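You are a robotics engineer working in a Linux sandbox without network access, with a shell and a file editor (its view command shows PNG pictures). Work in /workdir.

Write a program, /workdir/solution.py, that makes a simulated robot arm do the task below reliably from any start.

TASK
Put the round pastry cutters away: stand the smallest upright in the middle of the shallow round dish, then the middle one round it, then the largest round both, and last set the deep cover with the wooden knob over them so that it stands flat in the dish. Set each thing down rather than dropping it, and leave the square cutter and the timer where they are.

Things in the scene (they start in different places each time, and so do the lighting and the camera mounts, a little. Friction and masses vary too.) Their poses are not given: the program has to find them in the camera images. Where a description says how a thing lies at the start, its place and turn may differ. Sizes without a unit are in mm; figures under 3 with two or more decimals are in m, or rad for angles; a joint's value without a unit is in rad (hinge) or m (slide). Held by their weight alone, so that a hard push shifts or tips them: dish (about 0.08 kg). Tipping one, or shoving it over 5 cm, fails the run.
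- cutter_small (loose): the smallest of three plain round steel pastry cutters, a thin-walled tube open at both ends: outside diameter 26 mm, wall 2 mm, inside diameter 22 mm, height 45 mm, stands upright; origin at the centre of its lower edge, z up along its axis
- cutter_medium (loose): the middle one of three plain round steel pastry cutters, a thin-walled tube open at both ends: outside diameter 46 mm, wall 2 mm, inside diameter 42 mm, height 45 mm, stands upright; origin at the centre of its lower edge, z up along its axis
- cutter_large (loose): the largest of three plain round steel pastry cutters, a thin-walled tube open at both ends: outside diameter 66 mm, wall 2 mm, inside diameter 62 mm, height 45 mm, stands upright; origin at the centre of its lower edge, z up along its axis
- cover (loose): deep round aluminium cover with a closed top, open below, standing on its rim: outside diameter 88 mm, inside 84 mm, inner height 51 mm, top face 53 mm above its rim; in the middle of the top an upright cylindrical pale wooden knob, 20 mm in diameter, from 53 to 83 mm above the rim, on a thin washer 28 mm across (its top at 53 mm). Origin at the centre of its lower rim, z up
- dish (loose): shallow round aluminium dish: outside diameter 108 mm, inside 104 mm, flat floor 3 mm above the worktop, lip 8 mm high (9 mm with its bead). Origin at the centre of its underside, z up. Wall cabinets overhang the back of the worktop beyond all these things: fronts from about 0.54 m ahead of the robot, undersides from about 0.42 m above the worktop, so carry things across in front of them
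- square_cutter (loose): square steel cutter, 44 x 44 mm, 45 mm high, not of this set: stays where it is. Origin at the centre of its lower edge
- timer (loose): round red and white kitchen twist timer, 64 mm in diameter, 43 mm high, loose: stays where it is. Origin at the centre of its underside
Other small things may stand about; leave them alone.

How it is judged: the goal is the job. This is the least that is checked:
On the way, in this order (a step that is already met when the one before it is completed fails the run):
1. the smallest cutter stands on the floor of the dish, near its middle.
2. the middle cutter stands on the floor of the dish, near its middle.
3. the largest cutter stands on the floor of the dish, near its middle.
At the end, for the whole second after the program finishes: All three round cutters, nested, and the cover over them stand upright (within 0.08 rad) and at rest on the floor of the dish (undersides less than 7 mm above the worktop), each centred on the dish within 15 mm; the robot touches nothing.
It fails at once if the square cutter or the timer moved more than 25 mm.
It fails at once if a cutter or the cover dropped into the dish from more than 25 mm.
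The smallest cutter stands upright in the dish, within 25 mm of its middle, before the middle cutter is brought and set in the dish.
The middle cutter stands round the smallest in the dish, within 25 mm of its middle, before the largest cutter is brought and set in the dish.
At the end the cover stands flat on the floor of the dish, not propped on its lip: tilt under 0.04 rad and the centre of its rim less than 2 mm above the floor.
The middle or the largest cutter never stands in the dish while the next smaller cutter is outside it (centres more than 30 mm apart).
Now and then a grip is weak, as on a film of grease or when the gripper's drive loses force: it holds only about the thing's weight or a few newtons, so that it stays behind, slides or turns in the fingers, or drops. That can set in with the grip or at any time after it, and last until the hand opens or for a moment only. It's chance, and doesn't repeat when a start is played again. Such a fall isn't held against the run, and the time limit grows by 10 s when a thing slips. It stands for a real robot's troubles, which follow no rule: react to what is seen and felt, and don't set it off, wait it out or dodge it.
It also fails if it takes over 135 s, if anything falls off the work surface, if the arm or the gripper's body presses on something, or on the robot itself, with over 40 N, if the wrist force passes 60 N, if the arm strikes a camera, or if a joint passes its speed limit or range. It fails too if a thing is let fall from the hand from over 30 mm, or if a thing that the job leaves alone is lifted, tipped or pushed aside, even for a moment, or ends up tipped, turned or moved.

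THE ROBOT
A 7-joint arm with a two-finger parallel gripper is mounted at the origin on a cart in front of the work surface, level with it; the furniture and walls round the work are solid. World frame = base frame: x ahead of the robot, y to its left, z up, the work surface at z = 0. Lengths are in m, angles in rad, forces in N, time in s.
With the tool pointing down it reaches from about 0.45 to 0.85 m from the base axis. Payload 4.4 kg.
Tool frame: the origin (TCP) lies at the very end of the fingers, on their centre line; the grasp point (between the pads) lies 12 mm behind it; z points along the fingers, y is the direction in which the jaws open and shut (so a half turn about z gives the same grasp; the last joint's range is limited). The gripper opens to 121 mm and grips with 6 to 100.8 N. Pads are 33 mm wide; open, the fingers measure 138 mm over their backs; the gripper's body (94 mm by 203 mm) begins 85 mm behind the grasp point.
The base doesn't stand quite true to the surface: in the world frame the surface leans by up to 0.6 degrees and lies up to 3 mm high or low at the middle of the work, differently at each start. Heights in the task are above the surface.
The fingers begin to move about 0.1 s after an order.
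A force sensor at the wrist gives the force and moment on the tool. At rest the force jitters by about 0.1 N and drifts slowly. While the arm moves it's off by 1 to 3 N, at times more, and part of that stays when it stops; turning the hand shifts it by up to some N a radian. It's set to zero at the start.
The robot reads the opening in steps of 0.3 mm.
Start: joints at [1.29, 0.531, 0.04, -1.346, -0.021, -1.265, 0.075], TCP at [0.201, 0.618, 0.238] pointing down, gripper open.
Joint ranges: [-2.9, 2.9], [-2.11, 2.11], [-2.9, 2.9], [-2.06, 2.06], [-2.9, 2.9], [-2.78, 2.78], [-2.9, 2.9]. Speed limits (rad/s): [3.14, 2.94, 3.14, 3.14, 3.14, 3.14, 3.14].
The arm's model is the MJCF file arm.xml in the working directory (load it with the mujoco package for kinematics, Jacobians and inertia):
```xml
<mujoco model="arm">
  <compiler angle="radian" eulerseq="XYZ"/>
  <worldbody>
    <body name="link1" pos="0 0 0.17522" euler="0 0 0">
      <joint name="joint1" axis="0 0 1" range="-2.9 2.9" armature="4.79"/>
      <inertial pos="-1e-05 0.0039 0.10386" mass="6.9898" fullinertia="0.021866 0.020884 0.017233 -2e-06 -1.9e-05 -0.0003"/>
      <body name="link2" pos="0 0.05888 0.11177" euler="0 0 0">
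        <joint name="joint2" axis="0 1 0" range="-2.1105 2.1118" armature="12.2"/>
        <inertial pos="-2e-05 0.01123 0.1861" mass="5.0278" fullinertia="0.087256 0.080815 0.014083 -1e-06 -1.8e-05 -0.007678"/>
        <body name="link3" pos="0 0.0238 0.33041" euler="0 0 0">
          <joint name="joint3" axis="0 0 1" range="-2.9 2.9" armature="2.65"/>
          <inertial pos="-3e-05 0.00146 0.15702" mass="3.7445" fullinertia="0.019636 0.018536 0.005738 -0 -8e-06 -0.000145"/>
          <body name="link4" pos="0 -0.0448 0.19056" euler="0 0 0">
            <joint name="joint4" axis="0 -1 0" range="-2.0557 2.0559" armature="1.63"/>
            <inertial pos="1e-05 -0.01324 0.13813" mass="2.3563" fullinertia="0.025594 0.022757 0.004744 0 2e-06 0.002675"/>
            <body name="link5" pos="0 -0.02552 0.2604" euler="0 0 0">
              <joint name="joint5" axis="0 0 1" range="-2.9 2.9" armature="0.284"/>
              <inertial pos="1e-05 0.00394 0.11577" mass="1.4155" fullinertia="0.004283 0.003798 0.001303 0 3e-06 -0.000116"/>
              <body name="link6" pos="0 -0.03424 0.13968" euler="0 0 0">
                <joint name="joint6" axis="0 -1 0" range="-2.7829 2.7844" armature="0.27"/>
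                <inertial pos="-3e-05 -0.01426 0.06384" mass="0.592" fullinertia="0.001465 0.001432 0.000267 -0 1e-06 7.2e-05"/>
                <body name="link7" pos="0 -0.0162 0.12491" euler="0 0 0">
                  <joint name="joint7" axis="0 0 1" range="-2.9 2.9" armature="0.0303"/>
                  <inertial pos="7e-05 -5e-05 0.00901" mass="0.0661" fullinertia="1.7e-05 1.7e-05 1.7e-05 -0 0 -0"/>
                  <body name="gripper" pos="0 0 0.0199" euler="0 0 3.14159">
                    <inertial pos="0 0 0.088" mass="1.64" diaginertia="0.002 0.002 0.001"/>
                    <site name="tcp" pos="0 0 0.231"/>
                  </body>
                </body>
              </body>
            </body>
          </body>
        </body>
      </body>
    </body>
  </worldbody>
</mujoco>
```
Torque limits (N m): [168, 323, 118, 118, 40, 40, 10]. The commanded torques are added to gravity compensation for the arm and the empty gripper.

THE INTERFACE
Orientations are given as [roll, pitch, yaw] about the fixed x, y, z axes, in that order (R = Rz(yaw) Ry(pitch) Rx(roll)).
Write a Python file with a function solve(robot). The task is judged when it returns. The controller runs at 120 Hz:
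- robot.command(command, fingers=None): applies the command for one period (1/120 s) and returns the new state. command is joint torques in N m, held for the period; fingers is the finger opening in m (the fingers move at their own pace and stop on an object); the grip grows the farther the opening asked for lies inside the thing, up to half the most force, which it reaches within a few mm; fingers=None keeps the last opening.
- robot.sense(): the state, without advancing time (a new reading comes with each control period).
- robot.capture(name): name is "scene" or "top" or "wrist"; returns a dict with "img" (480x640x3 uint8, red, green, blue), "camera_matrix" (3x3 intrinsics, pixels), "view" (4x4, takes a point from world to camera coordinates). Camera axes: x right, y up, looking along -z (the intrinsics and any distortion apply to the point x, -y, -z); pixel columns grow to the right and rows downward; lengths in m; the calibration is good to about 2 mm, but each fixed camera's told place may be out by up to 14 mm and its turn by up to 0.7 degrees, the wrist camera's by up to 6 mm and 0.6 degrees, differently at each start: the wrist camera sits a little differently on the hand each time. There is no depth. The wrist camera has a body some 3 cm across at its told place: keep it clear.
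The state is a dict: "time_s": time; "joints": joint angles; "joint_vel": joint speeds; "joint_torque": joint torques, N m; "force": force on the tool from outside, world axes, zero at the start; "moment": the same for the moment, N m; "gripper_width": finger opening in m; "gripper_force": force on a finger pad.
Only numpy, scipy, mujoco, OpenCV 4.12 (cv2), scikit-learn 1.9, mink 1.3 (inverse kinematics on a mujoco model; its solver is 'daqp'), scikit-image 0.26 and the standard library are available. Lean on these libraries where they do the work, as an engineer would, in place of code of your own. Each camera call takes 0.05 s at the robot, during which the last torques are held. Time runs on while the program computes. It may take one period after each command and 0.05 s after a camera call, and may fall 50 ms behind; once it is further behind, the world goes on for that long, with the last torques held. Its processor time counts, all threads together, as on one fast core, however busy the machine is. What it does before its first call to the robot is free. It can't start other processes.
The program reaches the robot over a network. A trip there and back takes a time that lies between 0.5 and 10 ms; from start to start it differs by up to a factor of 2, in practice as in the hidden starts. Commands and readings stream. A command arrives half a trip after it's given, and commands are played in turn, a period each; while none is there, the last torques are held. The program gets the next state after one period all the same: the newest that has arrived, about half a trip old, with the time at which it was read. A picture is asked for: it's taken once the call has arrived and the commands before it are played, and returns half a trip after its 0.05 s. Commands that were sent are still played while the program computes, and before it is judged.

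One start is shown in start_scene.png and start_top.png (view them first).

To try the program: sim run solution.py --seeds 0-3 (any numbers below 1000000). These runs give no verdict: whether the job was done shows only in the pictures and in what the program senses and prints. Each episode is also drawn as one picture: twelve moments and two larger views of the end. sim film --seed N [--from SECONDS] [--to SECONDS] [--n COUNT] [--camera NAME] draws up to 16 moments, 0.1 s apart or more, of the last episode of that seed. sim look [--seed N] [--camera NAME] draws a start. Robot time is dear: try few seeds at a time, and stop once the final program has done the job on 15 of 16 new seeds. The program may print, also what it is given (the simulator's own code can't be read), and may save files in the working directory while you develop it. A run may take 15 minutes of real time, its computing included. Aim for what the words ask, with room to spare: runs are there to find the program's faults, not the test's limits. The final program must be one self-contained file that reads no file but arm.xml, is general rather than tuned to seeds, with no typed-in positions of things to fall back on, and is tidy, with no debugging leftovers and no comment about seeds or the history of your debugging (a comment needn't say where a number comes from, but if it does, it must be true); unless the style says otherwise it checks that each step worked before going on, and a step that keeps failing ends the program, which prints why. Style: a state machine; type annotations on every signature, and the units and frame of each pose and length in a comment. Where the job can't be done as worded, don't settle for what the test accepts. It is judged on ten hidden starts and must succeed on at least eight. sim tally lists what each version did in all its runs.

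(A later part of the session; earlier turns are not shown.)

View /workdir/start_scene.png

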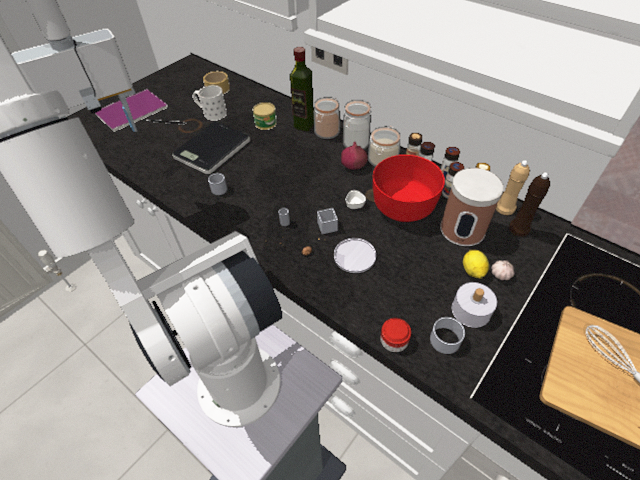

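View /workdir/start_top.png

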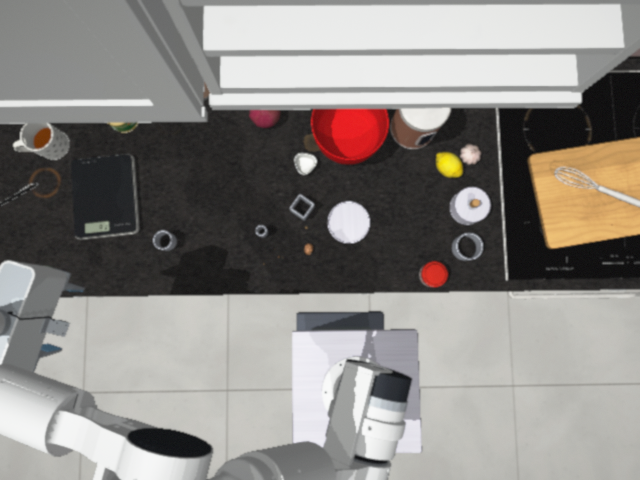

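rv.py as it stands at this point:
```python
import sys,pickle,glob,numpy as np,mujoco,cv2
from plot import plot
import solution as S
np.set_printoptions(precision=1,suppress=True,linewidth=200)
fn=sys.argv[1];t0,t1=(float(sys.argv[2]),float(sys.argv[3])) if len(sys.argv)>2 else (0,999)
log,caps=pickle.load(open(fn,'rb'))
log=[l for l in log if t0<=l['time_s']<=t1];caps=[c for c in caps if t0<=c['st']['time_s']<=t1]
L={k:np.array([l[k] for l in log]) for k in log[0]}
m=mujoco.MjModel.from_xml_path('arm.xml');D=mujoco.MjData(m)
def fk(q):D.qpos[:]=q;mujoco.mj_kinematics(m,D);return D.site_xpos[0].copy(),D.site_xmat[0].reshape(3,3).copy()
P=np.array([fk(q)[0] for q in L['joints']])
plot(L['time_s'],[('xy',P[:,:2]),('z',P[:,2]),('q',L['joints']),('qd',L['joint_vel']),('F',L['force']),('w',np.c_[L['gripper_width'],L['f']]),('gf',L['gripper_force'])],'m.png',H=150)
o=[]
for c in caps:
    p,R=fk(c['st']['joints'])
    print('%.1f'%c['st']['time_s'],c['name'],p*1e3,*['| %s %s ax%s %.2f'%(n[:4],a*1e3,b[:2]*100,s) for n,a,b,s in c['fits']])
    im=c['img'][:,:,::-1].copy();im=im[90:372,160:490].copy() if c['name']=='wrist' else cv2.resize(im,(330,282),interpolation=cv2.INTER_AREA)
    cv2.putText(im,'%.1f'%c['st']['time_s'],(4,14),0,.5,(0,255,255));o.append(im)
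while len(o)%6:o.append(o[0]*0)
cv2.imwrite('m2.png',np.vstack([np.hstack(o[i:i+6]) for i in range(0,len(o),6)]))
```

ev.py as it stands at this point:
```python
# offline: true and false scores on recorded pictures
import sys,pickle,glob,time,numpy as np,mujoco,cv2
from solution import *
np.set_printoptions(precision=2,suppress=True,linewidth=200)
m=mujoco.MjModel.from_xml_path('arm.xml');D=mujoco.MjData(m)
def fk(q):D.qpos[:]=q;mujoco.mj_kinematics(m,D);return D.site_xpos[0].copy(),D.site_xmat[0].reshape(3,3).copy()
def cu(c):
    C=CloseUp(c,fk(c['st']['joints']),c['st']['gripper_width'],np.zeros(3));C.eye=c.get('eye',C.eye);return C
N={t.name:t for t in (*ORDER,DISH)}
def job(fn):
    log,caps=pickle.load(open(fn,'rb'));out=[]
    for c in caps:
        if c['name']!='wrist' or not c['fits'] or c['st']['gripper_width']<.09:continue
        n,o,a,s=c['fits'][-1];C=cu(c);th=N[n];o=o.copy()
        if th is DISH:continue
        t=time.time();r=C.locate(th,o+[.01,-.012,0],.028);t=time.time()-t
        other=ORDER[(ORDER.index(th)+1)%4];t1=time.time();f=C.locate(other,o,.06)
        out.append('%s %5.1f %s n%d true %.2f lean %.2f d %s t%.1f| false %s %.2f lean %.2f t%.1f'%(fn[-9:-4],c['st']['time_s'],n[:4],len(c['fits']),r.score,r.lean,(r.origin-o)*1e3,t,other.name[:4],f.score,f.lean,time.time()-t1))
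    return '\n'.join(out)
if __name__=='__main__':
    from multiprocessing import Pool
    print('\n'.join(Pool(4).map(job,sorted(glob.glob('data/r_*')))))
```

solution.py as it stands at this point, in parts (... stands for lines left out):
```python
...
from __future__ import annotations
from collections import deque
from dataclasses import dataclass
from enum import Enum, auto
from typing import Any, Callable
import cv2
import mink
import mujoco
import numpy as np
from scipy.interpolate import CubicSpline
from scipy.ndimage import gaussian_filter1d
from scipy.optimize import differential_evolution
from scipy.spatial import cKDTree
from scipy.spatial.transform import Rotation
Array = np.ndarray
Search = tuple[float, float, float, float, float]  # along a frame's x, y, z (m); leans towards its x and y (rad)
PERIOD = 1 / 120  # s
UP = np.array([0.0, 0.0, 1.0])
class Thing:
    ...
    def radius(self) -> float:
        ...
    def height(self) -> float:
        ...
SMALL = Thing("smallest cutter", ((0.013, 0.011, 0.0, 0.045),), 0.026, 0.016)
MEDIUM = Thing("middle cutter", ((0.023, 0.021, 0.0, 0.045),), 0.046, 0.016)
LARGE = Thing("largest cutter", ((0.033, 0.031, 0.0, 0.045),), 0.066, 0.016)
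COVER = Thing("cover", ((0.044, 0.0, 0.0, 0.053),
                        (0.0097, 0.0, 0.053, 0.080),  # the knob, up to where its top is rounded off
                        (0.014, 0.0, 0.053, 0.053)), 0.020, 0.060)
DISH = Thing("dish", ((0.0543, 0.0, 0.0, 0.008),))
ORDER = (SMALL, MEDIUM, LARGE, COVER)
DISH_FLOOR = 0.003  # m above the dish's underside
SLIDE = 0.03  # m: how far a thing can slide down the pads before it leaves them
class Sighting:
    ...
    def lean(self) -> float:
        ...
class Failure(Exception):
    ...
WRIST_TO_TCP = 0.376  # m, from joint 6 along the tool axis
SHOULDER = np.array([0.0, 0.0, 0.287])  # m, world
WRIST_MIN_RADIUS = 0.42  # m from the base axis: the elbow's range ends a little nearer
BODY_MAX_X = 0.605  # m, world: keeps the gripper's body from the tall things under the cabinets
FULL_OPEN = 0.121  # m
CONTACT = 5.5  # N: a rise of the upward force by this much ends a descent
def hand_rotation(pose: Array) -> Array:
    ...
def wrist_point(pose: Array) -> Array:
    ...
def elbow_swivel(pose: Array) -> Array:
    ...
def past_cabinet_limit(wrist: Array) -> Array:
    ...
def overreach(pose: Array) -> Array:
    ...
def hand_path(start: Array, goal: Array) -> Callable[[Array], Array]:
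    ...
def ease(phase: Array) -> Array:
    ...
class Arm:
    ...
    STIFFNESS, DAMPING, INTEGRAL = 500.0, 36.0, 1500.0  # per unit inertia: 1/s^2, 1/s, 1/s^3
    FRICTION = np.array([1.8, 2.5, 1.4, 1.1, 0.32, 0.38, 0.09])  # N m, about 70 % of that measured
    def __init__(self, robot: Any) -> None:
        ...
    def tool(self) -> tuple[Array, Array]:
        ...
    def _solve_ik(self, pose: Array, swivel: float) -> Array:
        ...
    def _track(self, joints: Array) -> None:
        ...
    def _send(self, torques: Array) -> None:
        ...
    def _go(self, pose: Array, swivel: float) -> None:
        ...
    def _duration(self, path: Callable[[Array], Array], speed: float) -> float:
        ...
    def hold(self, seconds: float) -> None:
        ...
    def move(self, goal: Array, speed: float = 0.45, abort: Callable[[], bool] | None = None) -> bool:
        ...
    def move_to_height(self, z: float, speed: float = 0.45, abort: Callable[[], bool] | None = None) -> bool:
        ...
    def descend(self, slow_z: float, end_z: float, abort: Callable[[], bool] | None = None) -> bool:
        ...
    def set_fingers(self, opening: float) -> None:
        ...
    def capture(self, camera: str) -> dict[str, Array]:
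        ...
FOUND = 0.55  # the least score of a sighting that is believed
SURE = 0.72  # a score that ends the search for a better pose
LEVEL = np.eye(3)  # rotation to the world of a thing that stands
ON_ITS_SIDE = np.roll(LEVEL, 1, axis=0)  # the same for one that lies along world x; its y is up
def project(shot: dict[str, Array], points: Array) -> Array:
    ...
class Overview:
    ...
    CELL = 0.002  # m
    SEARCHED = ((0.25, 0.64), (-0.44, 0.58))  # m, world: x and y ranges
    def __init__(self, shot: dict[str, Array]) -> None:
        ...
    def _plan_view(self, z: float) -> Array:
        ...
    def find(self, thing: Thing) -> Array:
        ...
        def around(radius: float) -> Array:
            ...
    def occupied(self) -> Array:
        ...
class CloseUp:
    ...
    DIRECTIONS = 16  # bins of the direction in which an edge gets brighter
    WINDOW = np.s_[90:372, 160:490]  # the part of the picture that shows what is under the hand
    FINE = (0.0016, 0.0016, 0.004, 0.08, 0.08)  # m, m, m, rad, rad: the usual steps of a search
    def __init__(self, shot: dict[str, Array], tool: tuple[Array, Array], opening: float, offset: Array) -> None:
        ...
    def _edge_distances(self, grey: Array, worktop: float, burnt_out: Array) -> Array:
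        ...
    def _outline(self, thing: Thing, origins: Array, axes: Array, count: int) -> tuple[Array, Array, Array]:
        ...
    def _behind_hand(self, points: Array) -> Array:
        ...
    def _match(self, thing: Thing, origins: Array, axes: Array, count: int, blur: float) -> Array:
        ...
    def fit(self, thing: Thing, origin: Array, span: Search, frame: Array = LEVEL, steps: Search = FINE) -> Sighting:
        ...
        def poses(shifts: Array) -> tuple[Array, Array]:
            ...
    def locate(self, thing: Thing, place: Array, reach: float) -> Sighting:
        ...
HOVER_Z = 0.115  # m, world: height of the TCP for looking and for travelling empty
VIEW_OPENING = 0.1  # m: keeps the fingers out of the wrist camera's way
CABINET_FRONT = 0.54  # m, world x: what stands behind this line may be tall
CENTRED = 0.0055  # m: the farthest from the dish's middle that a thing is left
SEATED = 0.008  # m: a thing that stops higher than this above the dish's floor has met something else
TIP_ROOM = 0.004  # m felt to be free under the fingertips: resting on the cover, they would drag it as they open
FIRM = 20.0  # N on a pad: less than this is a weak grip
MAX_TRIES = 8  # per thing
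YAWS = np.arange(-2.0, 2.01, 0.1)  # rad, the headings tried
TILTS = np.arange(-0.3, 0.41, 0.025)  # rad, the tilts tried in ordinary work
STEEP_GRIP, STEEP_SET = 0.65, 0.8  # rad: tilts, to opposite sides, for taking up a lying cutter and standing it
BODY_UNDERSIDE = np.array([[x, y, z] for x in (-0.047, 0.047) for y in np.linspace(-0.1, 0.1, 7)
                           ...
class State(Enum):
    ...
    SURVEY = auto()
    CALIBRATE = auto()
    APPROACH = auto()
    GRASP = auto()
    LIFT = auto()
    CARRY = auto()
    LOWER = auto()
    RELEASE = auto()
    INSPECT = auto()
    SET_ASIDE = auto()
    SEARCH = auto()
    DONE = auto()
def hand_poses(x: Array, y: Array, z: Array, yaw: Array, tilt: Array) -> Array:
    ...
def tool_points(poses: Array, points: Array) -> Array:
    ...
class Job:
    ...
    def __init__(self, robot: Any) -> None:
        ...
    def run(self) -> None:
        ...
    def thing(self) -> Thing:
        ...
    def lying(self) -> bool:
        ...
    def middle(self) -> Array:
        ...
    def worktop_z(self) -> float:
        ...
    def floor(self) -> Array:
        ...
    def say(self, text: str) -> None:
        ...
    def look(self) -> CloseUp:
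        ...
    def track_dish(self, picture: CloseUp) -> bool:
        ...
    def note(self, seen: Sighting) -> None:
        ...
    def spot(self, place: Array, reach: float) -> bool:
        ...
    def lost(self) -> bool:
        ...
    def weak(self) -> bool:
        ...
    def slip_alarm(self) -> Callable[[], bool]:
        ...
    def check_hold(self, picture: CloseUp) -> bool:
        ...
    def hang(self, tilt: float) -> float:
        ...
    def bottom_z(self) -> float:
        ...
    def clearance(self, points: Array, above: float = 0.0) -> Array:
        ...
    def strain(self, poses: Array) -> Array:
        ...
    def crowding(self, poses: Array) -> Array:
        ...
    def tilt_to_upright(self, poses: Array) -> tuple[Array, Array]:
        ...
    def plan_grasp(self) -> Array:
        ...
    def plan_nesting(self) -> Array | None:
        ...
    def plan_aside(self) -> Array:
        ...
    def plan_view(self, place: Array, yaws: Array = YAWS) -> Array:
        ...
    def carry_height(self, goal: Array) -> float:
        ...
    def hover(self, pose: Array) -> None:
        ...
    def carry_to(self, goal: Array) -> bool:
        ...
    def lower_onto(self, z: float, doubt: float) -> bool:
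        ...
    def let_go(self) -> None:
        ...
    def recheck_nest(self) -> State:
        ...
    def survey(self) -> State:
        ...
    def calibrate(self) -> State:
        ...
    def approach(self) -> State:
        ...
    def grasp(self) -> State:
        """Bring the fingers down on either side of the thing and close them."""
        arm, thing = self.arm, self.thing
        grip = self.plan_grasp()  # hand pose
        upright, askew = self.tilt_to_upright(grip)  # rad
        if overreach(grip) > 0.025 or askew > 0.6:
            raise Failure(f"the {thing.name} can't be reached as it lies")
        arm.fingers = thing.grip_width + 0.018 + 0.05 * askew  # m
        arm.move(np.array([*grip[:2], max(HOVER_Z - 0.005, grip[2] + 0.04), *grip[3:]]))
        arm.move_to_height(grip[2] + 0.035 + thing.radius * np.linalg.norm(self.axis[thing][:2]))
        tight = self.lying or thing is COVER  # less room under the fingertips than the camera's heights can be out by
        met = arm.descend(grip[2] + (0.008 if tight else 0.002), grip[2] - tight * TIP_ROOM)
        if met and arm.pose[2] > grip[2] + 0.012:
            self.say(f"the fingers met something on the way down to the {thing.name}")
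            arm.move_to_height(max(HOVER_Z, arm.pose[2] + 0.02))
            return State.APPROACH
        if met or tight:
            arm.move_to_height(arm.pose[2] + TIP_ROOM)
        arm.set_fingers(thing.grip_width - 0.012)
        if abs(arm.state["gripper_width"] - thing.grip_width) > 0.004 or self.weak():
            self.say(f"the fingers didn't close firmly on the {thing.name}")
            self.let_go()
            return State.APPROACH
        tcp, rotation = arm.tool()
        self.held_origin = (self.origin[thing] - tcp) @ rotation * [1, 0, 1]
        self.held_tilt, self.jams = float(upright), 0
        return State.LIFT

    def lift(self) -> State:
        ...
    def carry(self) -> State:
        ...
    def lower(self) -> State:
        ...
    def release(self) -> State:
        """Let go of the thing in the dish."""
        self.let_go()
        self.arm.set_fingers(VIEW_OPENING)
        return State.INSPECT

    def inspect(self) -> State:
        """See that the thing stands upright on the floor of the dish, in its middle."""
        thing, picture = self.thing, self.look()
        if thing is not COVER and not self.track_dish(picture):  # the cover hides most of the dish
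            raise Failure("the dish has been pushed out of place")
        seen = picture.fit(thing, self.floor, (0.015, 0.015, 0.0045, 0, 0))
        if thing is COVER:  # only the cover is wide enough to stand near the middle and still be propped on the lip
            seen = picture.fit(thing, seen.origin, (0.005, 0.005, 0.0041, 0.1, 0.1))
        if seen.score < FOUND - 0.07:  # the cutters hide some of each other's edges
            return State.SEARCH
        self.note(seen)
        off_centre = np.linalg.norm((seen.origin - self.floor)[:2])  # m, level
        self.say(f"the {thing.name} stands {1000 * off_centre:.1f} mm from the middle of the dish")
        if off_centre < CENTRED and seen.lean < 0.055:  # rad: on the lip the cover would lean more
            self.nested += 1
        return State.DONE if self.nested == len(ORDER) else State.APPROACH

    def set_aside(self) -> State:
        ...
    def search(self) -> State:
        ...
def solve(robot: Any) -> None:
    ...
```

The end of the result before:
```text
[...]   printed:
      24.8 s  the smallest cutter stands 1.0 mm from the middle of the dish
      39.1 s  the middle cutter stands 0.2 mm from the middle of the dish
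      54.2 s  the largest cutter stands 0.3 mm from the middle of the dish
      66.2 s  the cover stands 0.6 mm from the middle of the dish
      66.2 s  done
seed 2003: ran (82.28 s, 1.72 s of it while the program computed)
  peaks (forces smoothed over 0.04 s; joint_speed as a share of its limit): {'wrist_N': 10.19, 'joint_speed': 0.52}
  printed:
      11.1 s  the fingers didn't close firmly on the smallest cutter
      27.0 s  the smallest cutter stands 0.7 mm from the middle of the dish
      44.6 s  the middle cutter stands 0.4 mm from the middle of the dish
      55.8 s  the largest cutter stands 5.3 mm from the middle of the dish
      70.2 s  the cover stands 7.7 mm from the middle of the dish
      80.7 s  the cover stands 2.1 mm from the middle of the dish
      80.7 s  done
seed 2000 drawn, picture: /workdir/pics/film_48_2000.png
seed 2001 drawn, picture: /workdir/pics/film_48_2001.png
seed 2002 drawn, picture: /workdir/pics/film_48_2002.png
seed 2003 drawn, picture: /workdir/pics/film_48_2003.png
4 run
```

```bash
cd /workdir && sim film --seed 2003 --from 51 --to 56 --n 12 --camera wrist; sim film --seed 2003 --from 65 --to 70.5 --n 12 --camera wrist
```

View /workdir/pics/film_48_2003.png

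```text
picture: /workdir/pics/part_5_2003.png
picture: /workdir/pics/part_6_2003.png
```

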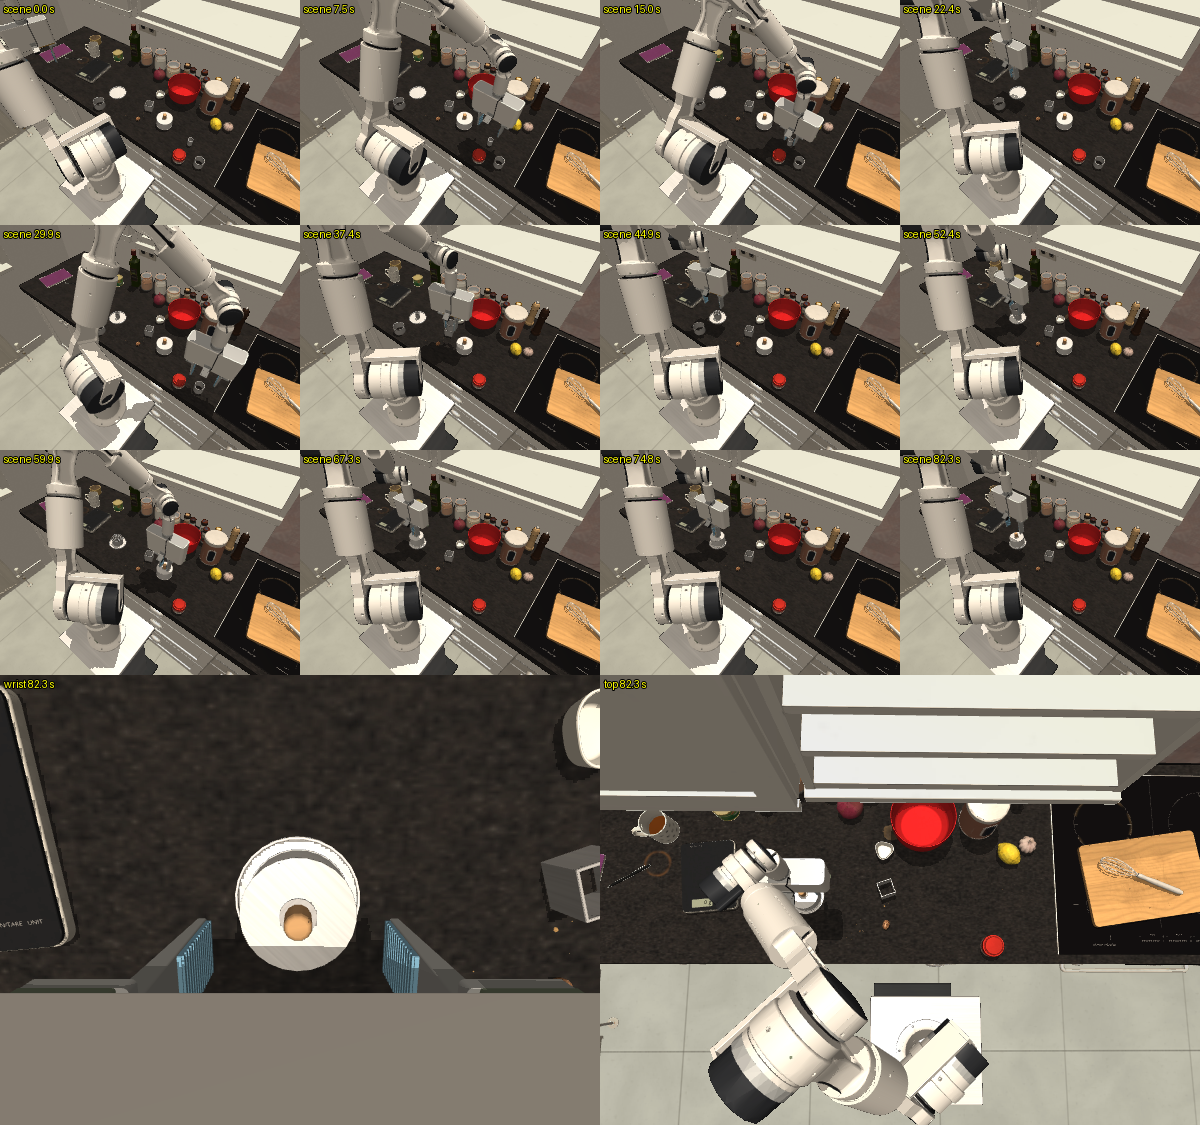

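View /workdir/pics/part_5_2003.png

View /workdir/pics/part_6_2003.png

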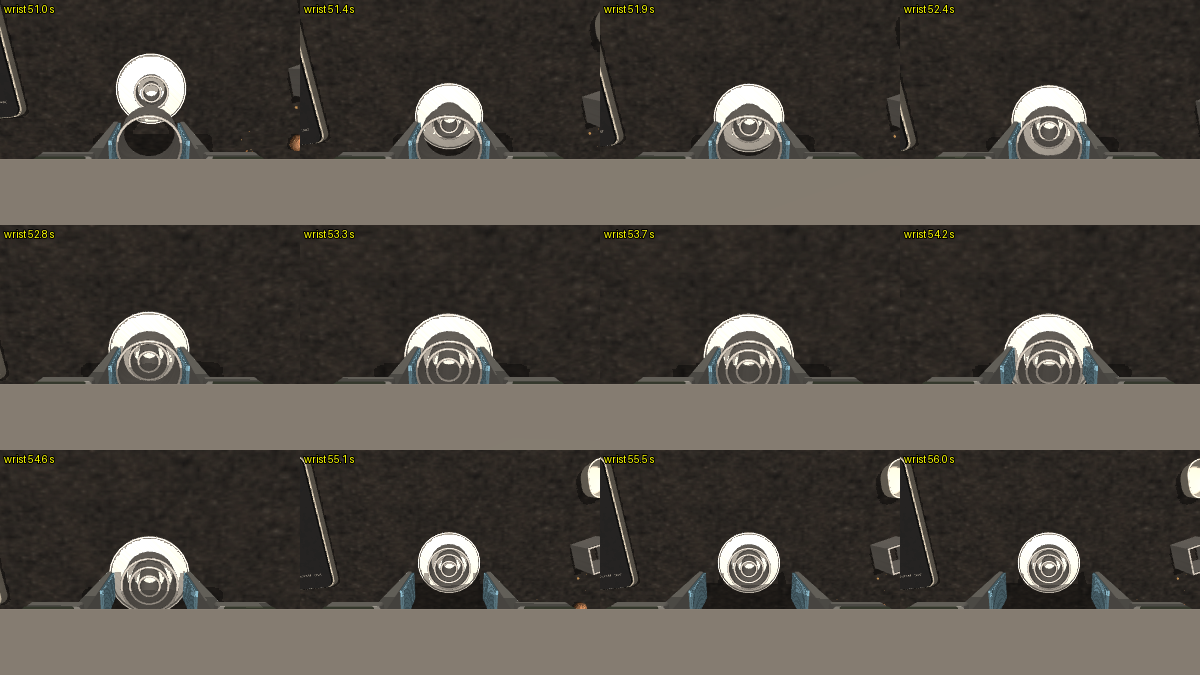

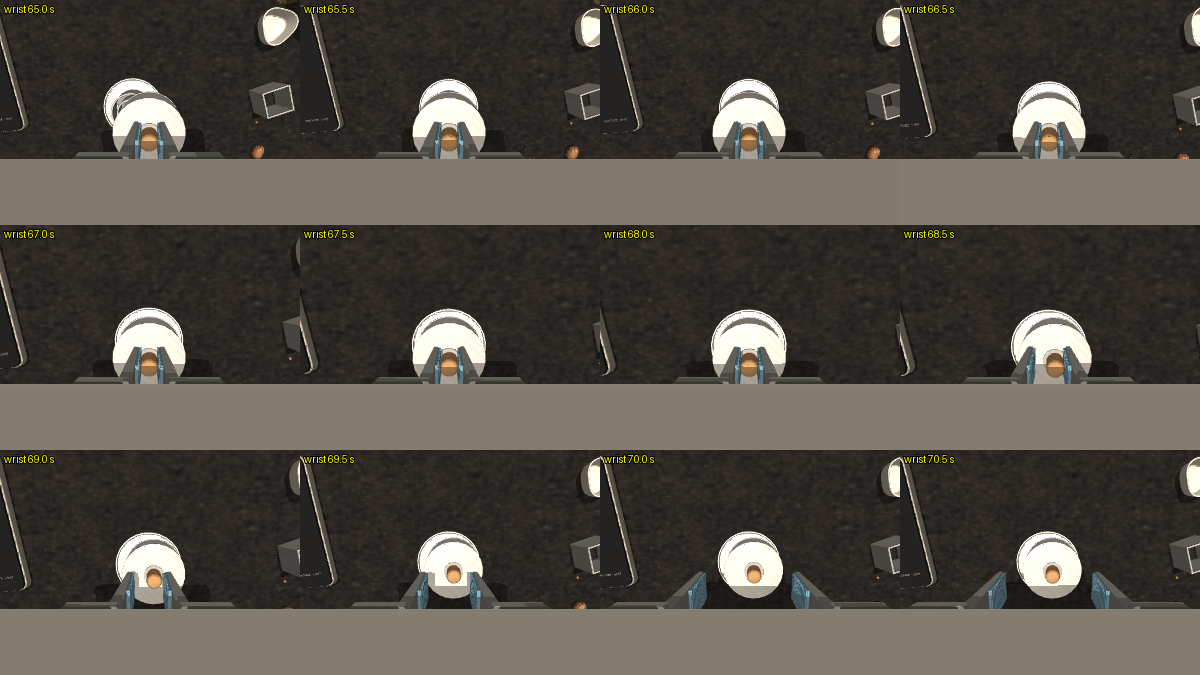

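```bash
cd /workdir && sim run dev.py --seeds 2003
```

```text
seed 2003: ran (66.07 s, 1.14 s of it while the program computed)
  peaks (forces smoothed over 0.04 s; joint_speed as a share of its limit): {'wrist_N': 8.19, 'joint_speed': 0.52}
  printed:
      21.7 s  the smallest cutter stands 1.2 mm from the middle of the dish
      39.2 s  the middle cutter stands 0.4 mm from the middle of the dish
      50.4 s  the largest cutter stands 5.1 mm from the middle of the dish
      64.3 s  the cover stands 2.4 mm from the middle of the dish
      64.3 s  done
    data/r_179922444807.pkl
seed 2003 drawn, picture: /workdir/pics/film_49_2003.png
1 run
```

```bash
cd /workdir && python rv.py data/r_179922444807.pkl 38 66; python - <<'E'
from ev import *
log,caps=pickle.load(open('data/r_179922444807.pkl','rb'))
c=[c for c in caps if 50<c['st']['time_s']<51][0];C=cu(c)
im=cv2.resize(c['img'][C.WINDOW][:,:,::-1],None,fx=4,fy=4,interpolation=cv2.INTER_CUBIC);ims=[im.copy(),im.copy()]
d=c['fits'][0][1]
for k,o in enumerate([c['fits'][-1][1],d+[0,0,.003]]):
    p,a,s=C._outline(LARGE,o[None],UP[None],80);q=(p[0]-C.eye)@(C.intrinsics@C.to_camera).T;q=q[:,:2]/q[:,2:]
    for u in q[s[0]]:cv2.circle(ims[k],tuple(((u+.5)*4).astype(int)),2,(0,0,255),-1)
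for dx in np.arange(-.007,.0071,.001):
    print('%.0f'%(dx*1e3),np.array([C._match(LARGE,(d+[dx,0,.003+dz])[None],UP[None],40,1.2)[0] for dz in np.arange(-.004,.0041,.002)]))
cv2.imwrite('o.png',np.hstack([i[250:1000,300:1000] for i in ims]))
E
```

View /workdir/m.png

View /workdir/o.png

```text
39.2 wrist [443.8 353.7 115. ] | dish [443.1 353.9  -9.7] ax[0. 0.] 0.95 | midd [443.3 353.5 -11.5] ax[0. 0.] 0.63
40.5 wrist [298.8 363.7 115.2] | larg [298.9 364.6 -11.8] ax[0. 0.] 0.92
44.2 wrist [299.6 365.1  16.3] | larg [299.5 364.5   0.2] ax[ 0.1 -0.1] 0.89
46.2 wrist [443.2 353.8  85.8] | larg [443.  353.2  69.8] ax[0.8 0. ] 0.79 | dish [443.  353.7 -10.2] ax[0. 0.] 0.92
50.4 wrist [443.  353.5 114.9] | dish [443.2 353.8  -9.8] ax[0. 0.] 0.96 | larg [438.1 353.4  -6. ] ax[0. 0.] 0.60
52.2 wrist [423.2 -18.1 115. ] | cove [423.4 -18.5  -8.8] ax[0. 0.] 0.86
56.4 wrist [423.5 -18.9  66.7] | cove [422.2 -19.4   1. ] ax[1.6 0.1] 0.78
60.2 wrist [441.4 353.8 135.9] | cove [441.8 353.3  69.2] ax[-1.5 -0.1] 0.79
64.3 wrist [441.7 353.5 115. ] | cove [441.3 353.4  -8.1] ax[0. 0.] 0.79 | cove [441.1 352.8  -8.3] ax[0.7 1.1] 0.80
-7 [0.56 0.54 0.5  0.44 0.4 ]
-6 [0.58 0.59 0.56 0.53 0.48]
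-5 [0.6  0.58 0.59 0.59 0.56]
-4 [0.56 0.58 0.58 0.58 0.58]
-3 [0.51 0.54 0.56 0.56 0.55]
-2 [0.51 0.5  0.52 0.53 0.55]
-1 [0.58 0.54 0.52 0.52 0.52]
0 [0.59 0.59 0.57 0.54 0.54]
1 [0.53 0.55 0.57 0.56 0.54]
2 [0.49 0.5  0.51 0.52 0.52]
3 [0.48 0.49 0.49 0.49 0.49]
4 [0.44 0.46 0.49 0.49 0.48]
5 [0.42 0.43 0.44 0.46 0.47]
6 [0.41 0.41 0.42 0.44 0.45]
7 [0.42 0.4  0.4  0.41 0.43]
```

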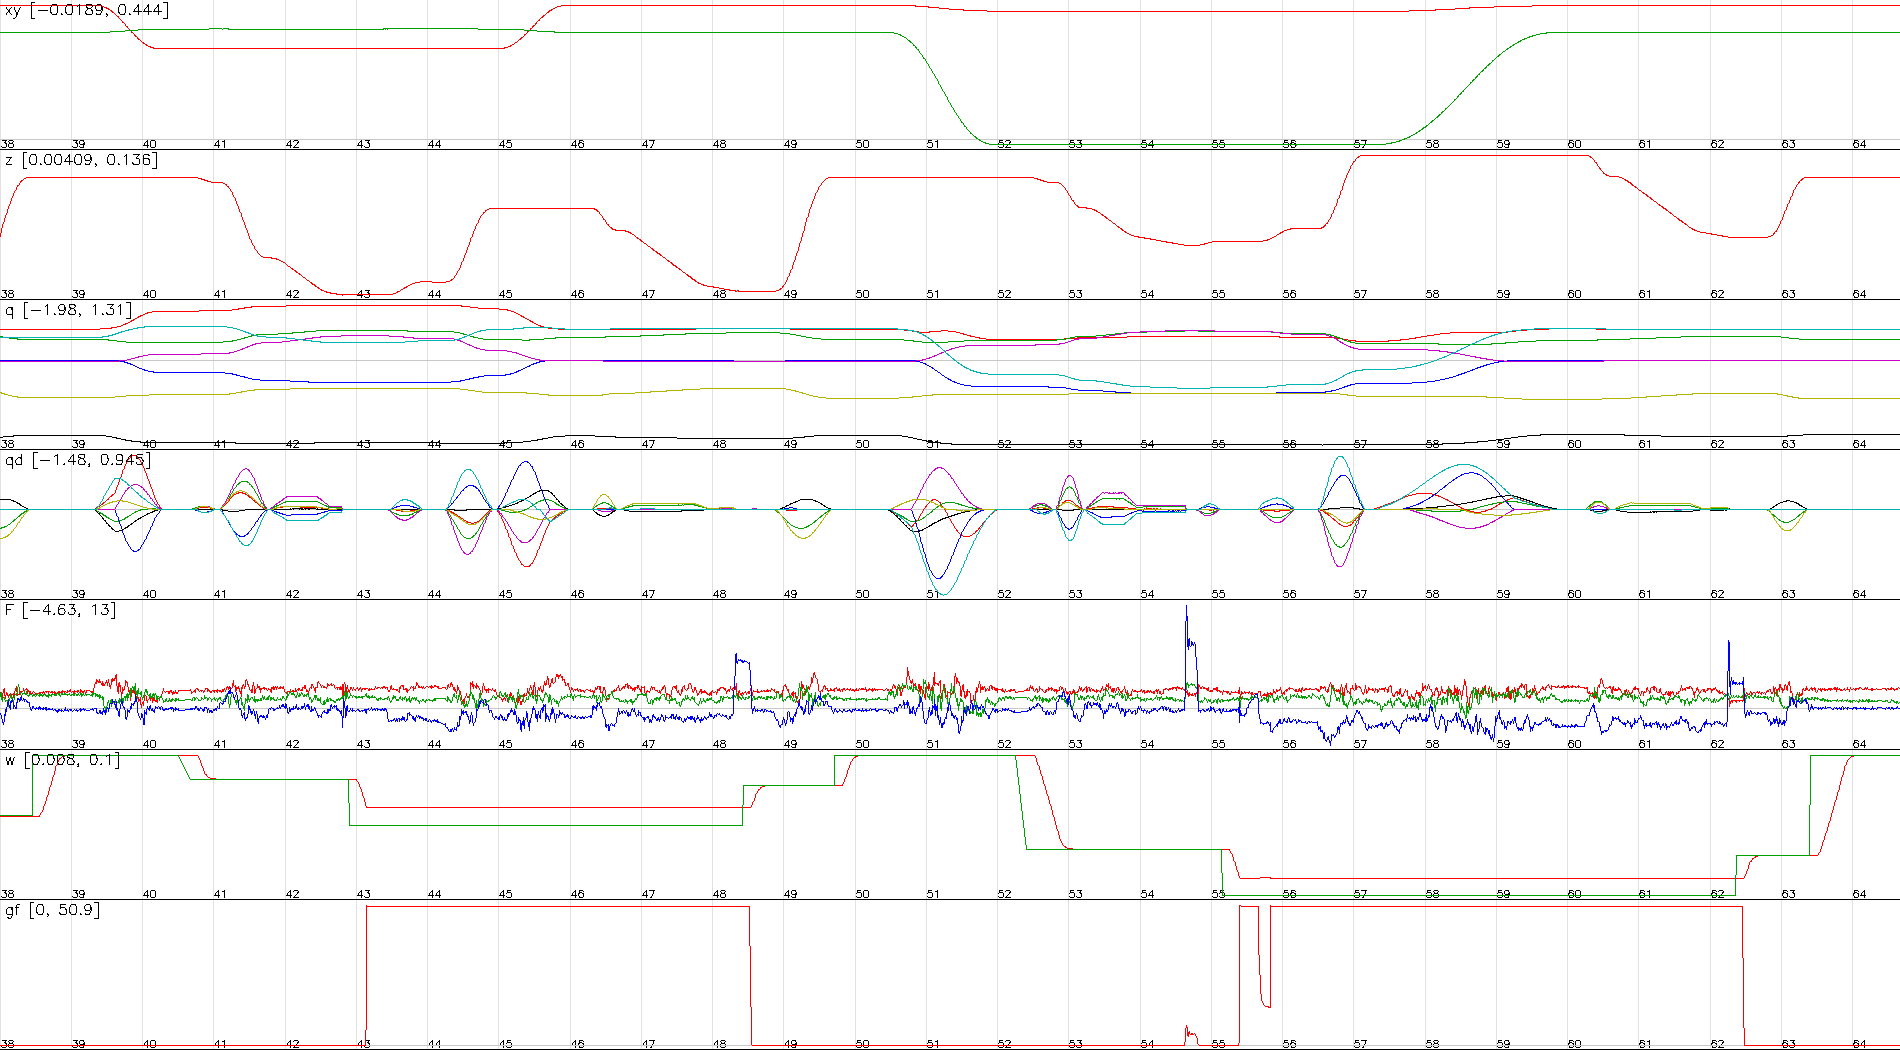

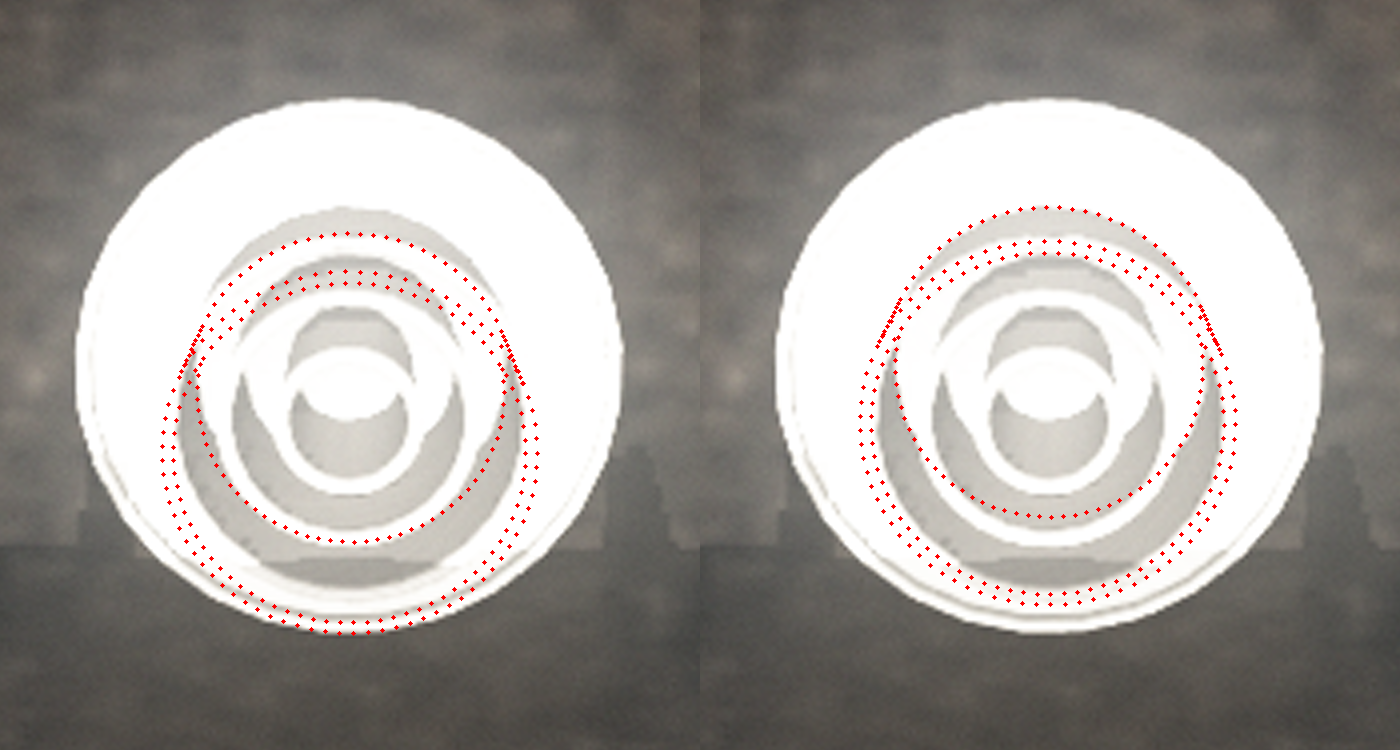

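```bash
cd /workdir && cat > ev7.py <<'E'
from ev import *
def rims(t):
    o,b,_,h=t.tubes[0];return Thing(t.name,((o,0,0,h),(b,0,h,h)))
def job(fn):
    log,caps=pickle.load(open(fn,'rb'));out=[];z=None
    for c in caps:
        if c['name']!='wrist' or not c['fits']:continue
        F=c['fits']
        if z is None and F[0][0]=='dish':z=F[0][1][2]
        if len(F)==2 and F[0][0]=='dish' and F[1][0] not in('dish','cover') and c['st']['gripper_width']>.09:
            C=cu(c);fl=np.array([*F[0][1][:2],z+.003]);th=N[F[1][0]];row=[th.name[:4],fn[-10:-4],'%3.0f'%c['st']['time_s']]
            for t in (th,rims(th)):
                a=C.fit(t,fl,(.0033,.0033,.0045,0,0));b=C.fit(t,fl,(.015,.015,.0045,0,0))
                # what a centred fit would score if the dish's middle were really 8 mm from the thing
                f=max(C.fit(t,a.origin+[.008*np.cos(u),.008*np.sin(u),0],(.0033,.0033,.0045,0,0)).score for u in np.arange(4)*np.pi/2)
                row.append('| near %.2f %.1f wide %.2f %.1f wrong %.2f'%(a.score,1e3*np.linalg.norm((a.origin-fl)[:2]),b.score,1e3*np.linalg.norm((b.origin-fl)[:2]),f))
            out.append(' '.join(row))
    return out
if __name__=='__main__':
    from multiprocessing import Pool
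    print('\n'.join(sorted(sum(Pool(4).map(job,sorted(glob.glob('data/r_*'))),[]))))
E
python ev7.py
```

```text
larg 107751  69 | near 0.72 0.2 wide 0.72 0.1 wrong 0.60 | near 0.72 0.5 wide 0.72 0.5 wrong 0.56
larg 109904  68 | near 0.86 0.3 wide 0.86 0.3 wrong 0.61 | near 0.88 0.2 wide 0.88 0.2 wrong 0.65
larg 111547  80 | near 0.70 0.4 wide 0.70 0.3 wrong 0.61 | near 0.74 0.2 wide 0.74 0.2 wrong 0.58
larg 145955 105 | near 0.67 0.3 wide 0.67 0.4 wrong 0.57 | near 0.64 1.6 wide 0.64 1.7 wrong 0.56
larg 165447  82 | near 0.75 1.1 wide 0.75 1.1 wrong 0.66 | near 0.80 1.2 wide 0.80 1.2 wrong 0.62
larg 182535  73 | near 0.62 1.1 wide 0.62 1.1 wrong 0.56 | near 0.63 1.8 wide 0.63 1.8 wrong 0.55
larg 204703  61 | near 0.76 0.3 wide 0.76 0.4 wrong 0.62 | near 0.83 0.4 wide 0.83 0.4 wrong 0.61
larg 208972  98 | near 0.81 2.4 wide 0.81 2.4 wrong 0.68 | near 0.86 2.4 wide 0.86 2.4 wrong 0.64
larg 372159  43 | near 0.78 1.5 wide 0.78 1.5 wrong 0.61 | near 0.79 1.3 wide 0.79 1.3 wrong 0.61
larg 397470  50 | near 0.80 1.7 wide 0.80 1.7 wrong 0.59 | near 0.81 1.6 wide 0.81 1.6 wrong 0.60
larg 397805  50 | near 0.84 1.4 wide 0.84 1.4 wrong 0.65 | near 0.88 1.4 wide 0.88 1.3 wrong 0.58
larg 444807  50 | near 0.61 0.4 wide 0.60 5.1 wrong 0.61 | near 0.60 0.7 wide 0.60 0.6 wrong 0.57
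larg 861058 106 | near 0.71 0.5 wide 0.71 0.5 wrong 0.62 | near 0.72 0.3 wide 0.72 0.3 wrong 0.60
midd 107751  57 | near 0.76 0.6 wide 0.76 0.6 wrong 0.45 | near 0.80 0.6 wide 0.80 0.6 wrong 0.41
midd 109904  57 | near 0.86 0.6 wide 0.86 0.6 wrong 0.58 | near 0.86 0.8 wide 0.86 0.8 wrong 0.61
midd 111547  68 | near 0.82 0.2 wide 0.82 0.2 wrong 0.52 | near 0.80 0.2 wide 0.80 0.2 wrong 0.55
midd 145955  41 | near 0.77 0.4 wide 0.77 0.4 wrong 0.44 | near 0.81 0.4 wide 0.81 0.4 wrong 0.48
midd 145955  57 | near 0.35 4.6 wide 0.73 14.0 wrong 0.73 | near 0.43 4.6 wide 0.79 14.0 wrong 0.79
midd 145955  94 | near 0.77 0.6 wide 0.77 0.6 wrong 0.45 | near 0.82 0.6 wide 0.82 0.6 wrong 0.48
midd 165447  67 | near 0.73 1.2 wide 0.73 1.2 wrong 0.51 | near 0.77 1.4 wide 0.77 1.4 wrong 0.54
midd 182535  39 | near 0.85 0.6 wide 0.85 0.6 wrong 0.53 | near 0.80 0.5 wide 0.80 0.6 wrong 0.58
midd 204703  51 | near 0.76 0.5 wide 0.76 0.5 wrong 0.44 | near 0.77 0.4 wide 0.77 0.5 wrong 0.46
midd 208972  85 | near 0.81 2.1 wide 0.81 2.0 wrong 0.56 | near 0.86 2.0 wide 0.86 2.0 wrong 0.55
midd 372159  31 | near 0.83 2.3 wide 0.83 2.3 wrong 0.51 | near 0.77 2.3 wide 0.77 2.3 wrong 0.56
midd 397470  31 | near 0.82 2.2 wide 0.82 2.1 wrong 0.50 | near 0.76 2.1 wide 0.76 2.0 wrong 0.56
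midd 397805  32 | near 0.86 1.6 wide 0.86 1.6 wrong 0.54 | near 0.84 1.6 wide 0.84 1.6 wrong 0.53
midd 444807  39 | near 0.63 0.5 wide 0.63 0.5 wrong 0.48 | near 0.65 0.4 wide 0.65 0.4 wrong 0.50
midd 861058  30 | near 0.83 1.1 wide 0.83 1.0 wrong 0.52 | near 0.86 0.9 wide 0.86 0.8 wrong 0.56
midd 861058  56 | near 0.40 3.8 wide 0.80 8.6 wrong 0.80 | near 0.40 4.1 wide 0.85 8.7 wrong 0.85
midd 861058  95 | near 0.85 0.9 wide 0.85 1.0 wrong 0.51 | near 0.87 0.9 wide 0.87 0.9 wrong 0.55
smal 107751  42 | near 0.78 0.8 wide 0.78 0.8 wrong 0.41 | near 0.75 1.1 wide 0.75 1.2 wrong 0.43
smal 109904  31 | near 0.70 0.7 wide 0.70 0.8 wrong 0.40 | near 0.66 0.7 wide 0.66 0.7 wrong 0.46
smal 111547  50 | near 0.81 0.4 wide 0.81 0.5 wrong 0.38 | near 0.81 0.6 wide 0.81 0.5 wrong 0.43
smal 138242  19 | near 0.73 0.9 wide 0.73 0.9 wrong 0.46 | near 0.72 1.0 wide 0.72 0.9 wrong 0.48
smal 138242  44 | near 0.86 1.8 wide 0.86 1.7 wrong 0.45 | near 0.86 1.7 wide 0.86 1.9 wrong 0.47
smal 145955  20 | near 0.85 0.5 wide 0.84 0.5 wrong 0.41 | near 0.85 0.6 wide 0.85 0.6 wrong 0.43
smal 145955  30 | near 0.82 0.5 wide 0.82 0.5 wrong 0.40 | near 0.83 0.5 wide 0.83 0.5 wrong 0.44
smal 145955  74 | near 0.28 3.5 wide 0.74 13.1 wrong 0.72 | near 0.31 3.3 wide 0.75 13.0 wrong 0.74
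smal 145955  83 | near 0.82 0.5 wide 0.82 0.5 wrong 0.36 | near 0.82 0.5 wide 0.82 0.5 wrong 0.41
smal 165447  18 | near 0.74 0.3 wide 0.74 0.3 wrong 0.42 | near 0.75 0.5 wide 0.75 0.5 wrong 0.48
smal 165447  45 | near 0.00 2.1 wide 0.11 15.0 wrong 0.08 | near 0.00 2.1 wide 0.11 13.2 wrong 0.08
smal 165447  56 | near 0.78 1.3 wide 0.78 1.3 wrong 0.42 | near 0.80 1.3 wide 0.80 1.3 wrong 0.49
smal 182535  23 | near 0.88 0.3 wide 0.88 0.3 wrong 0.43 | near 0.87 0.2 wide 0.87 0.2 wrong 0.44
smal 204703  28 | near 0.75 1.2 wide 0.75 1.2 wrong 0.33 | near 0.77 1.2 wide 0.77 1.2 wrong 0.39
smal 208972  19 | near 0.76 0.6 wide 0.76 0.6 wrong 0.48 | near 0.76 0.6 wide 0.76 0.6 wrong 0.50
smal 208972  39 | near 0.86 1.5 wide 0.86 1.5 wrong 0.46 | near 0.87 1.7 wide 0.87 1.8 wrong 0.48
smal 372159  18 | near 0.83 1.5 wide 0.83 1.4 wrong 0.42 | near 0.80 1.2 wide 0.80 1.3 wrong 0.46
smal 397470  18 | near 0.84 1.5 wide 0.84 1.4 wrong 0.42 | near 0.81 1.2 wide 0.81 1.2 wrong 0.46
smal 397805  18 | near 0.88 1.9 wide 0.88 1.9 wrong 0.40 | near 0.88 1.8 wide 0.88 1.9 wrong 0.48
smal 444807  22 | near 0.81 1.2 wide 0.81 1.1 wrong 0.47 | near 0.80 1.2 wide 0.80 1.1 wrong 0.50
smal 861058  18 | near 0.87 0.6 wide 0.87 0.6 wrong 0.41 | near 0.85 0.5 wide 0.85 0.5 wrong 0.50
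smal 861058  73 | near 0.14 4.7 wide 0.88 13.6 wrong 0.42 | near 0.15 4.7 wide 0.88 13.5 wrong 0.49
smal 861058  83 | near 0.87 1.0 wide 0.87 0.9 wrong 0.36 | near 0.87 0.7 wide 0.87 0.6 wrong 0.45
```

```bash
cd /workdir && python - <<'E'
s=open('solution.py').read()
def rep(a,b):
    global s
    assert s.count(a)==1,(a,s.count(a))
    s=s.replace(a,b)
rep('''        seen = picture.fit(thing, self.floor, (0.015, 0.015, 0.0045, 0, 0))
''','''        seen = picture.fit(thing, self.floor, (0.0033, 0.0033, 0.0045, 0, 0))  # near where it was let go
        astray = picture.fit(thing, self.floor, (0.015, 0.015, 0.0045, 0, 0))
        if astray.score > seen.score + 0.05:  # in glare the nest's other rims can fit as well as its own
            seen = astray
''')
rep('''        """Let go of the thing in the dish."""
''','''        """Let go of the thing in the dish."""
        if self.thing is COVER:  # the fingers may have slid down the knob: loosen them and lift their tips off its top
            self.arm.set_fingers(self.thing.grip_width + 0.002)
            self.arm.move_to_height(self.arm.pose[2] + TIP_ROOM)
''')
open('solution.py','w').write(s)
print(max(map(len,s.splitlines())))
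E
cat > ev8.py <<'E'
# the inspection rule on recorded pictures of the cover in the dish
from ev import *
def job(fn):
    log,caps=pickle.load(open(fn,'rb'));out=[];dish=None
    for c in caps:
        if c['name']!='wrist' or not c['fits']:continue
        for n,o,a,s in c['fits']:
            if n=='dish' and s>.55:dish=o if dish is None else np.array([*o[:2],dish[2]])
        n,o,a,s=c['fits'][0]
        if n=='cover' and len(c['fits'])==2 and c['st']['gripper_width']>.09 and np.linalg.norm((o-dish)[:2])<.03:
            C=cu(c);fl=dish+[0,0,.003]
            a=C.fit(COVER,fl,(.0033,.0033,.0045,0,0));b=C.fit(COVER,fl,(.015,.015,.0045,0,0));l=b if b.score>a.score+.05 else a
            t=C.fit(COVER,l.origin,(.005,.005,.0041,.1,.1))
            out.append('%s %3.0f near %.2f wide %.2f at %.1f -> %.2f at %.1f lean %.3f'%(fn[-10:-4],c['st']['time_s'],a.score,b.score,np.linalg.norm((b.origin-fl)[:2])*1e3,t.score,np.linalg.norm((t.origin-fl)[:2])*1e3,t.lean))
    return out
if __name__=='__main__':
    from multiprocessing import Pool
    print('\n'.join(sum(Pool(4).map(job,sorted(glob.glob('data/r_*'))),[])))
E
python ev8.py
```

```text
120
861058 122 near 0.84 wide 0.84 at 0.7 -> 0.86 at 1.1 lean 0.012
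107751  83 near 0.83 wide 0.83 at 0.2 -> 0.85 at 0.7 lean 0.008
109904  89 near 0.82 wide 0.82 at 0.2 -> 0.84 at 0.9 lean 0.015
111547  99 near 0.85 wide 0.85 at 0.3 -> 0.87 at 0.2 lean 0.006
145955 128 near 0.80 wide 0.80 at 0.4 -> 0.82 at 0.5 lean 0.019
182535  85 near 0.31 wide 0.86 at 7.5 -> 0.86 at 7.3 lean 0.003
182535  95 near 0.85 wide 0.85 at 0.9 -> 0.86 at 1.0 lean 0.001
204703  74 near 0.78 wide 0.78 at 0.3 -> 0.80 at 0.6 lean 0.019
208972 108 near 0.75 wide 0.76 at 1.2 -> 0.77 at 1.4 lean 0.010
372159  57 near 0.43 wide 0.83 at 6.2 -> 0.84 at 6.2 lean 0.012
372159  66 near 0.43 wide 0.82 at 6.3 -> 0.85 at 6.1 lean 0.010
372159  76 near 0.43 wide 0.83 at 6.3 -> 0.84 at 6.2 lean 0.010
372159  86 near 0.43 wide 0.83 at 6.2 -> 0.85 at 6.8 lean 0.013
372159  95 near 0.43 wide 0.82 at 6.2 -> 0.84 at 6.1 lean 0.013
372159 105 near 0.42 wide 0.81 at 6.3 -> 0.84 at 6.2 lean 0.011
372159 115 near 0.43 wide 0.83 at 6.3 -> 0.85 at 7.0 lean 0.012
372159 124 near 0.43 wide 0.83 at 6.3 -> 0.86 at 7.1 lean 0.009
397470  64 near 0.82 wide 0.82 at 0.8 -> 0.83 at 1.2 lean 0.010
397805  66 near 0.86 wide 0.86 at 0.9 -> 0.86 at 1.2 lean 0.006
444807  64 near 0.79 wide 0.79 at 1.9 -> 0.80 at 2.2 lean 0.012
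```

```bash
cd /workdir && python - <<'E'
s=open('solution.py').read()
a="        if met or tight:\n            arm.move_to_height(arm.pose[2] + TIP_ROOM)\n"
assert s.count(a)==1
open('devt.py','w').write(s.replace(a,"")+open('rec_tail.py').read())
E
sim run devt.py --seeds 2003
```

```text
seed 2003: ran (66.51 s, 1.22 s of it while the program computed)
  peaks (forces smoothed over 0.04 s; joint_speed as a share of its limit): {'wrist_N': 33.44, 'joint_speed': 0.52}
  printed:
      21.7 s  the smallest cutter stands 1.6 mm from the middle of the dish
      39.3 s  the middle cutter stands 0.4 mm from the middle of the dish
      50.4 s  the largest cutter stands 0.4 mm from the middle of the dish
      64.8 s  the cover stands 1.8 mm from the middle of the dish
      64.8 s  done
    data/r_179922466962.pkl
seed 2003 drawn, picture: /workdir/pics/film_50_2003.png
1 run
```

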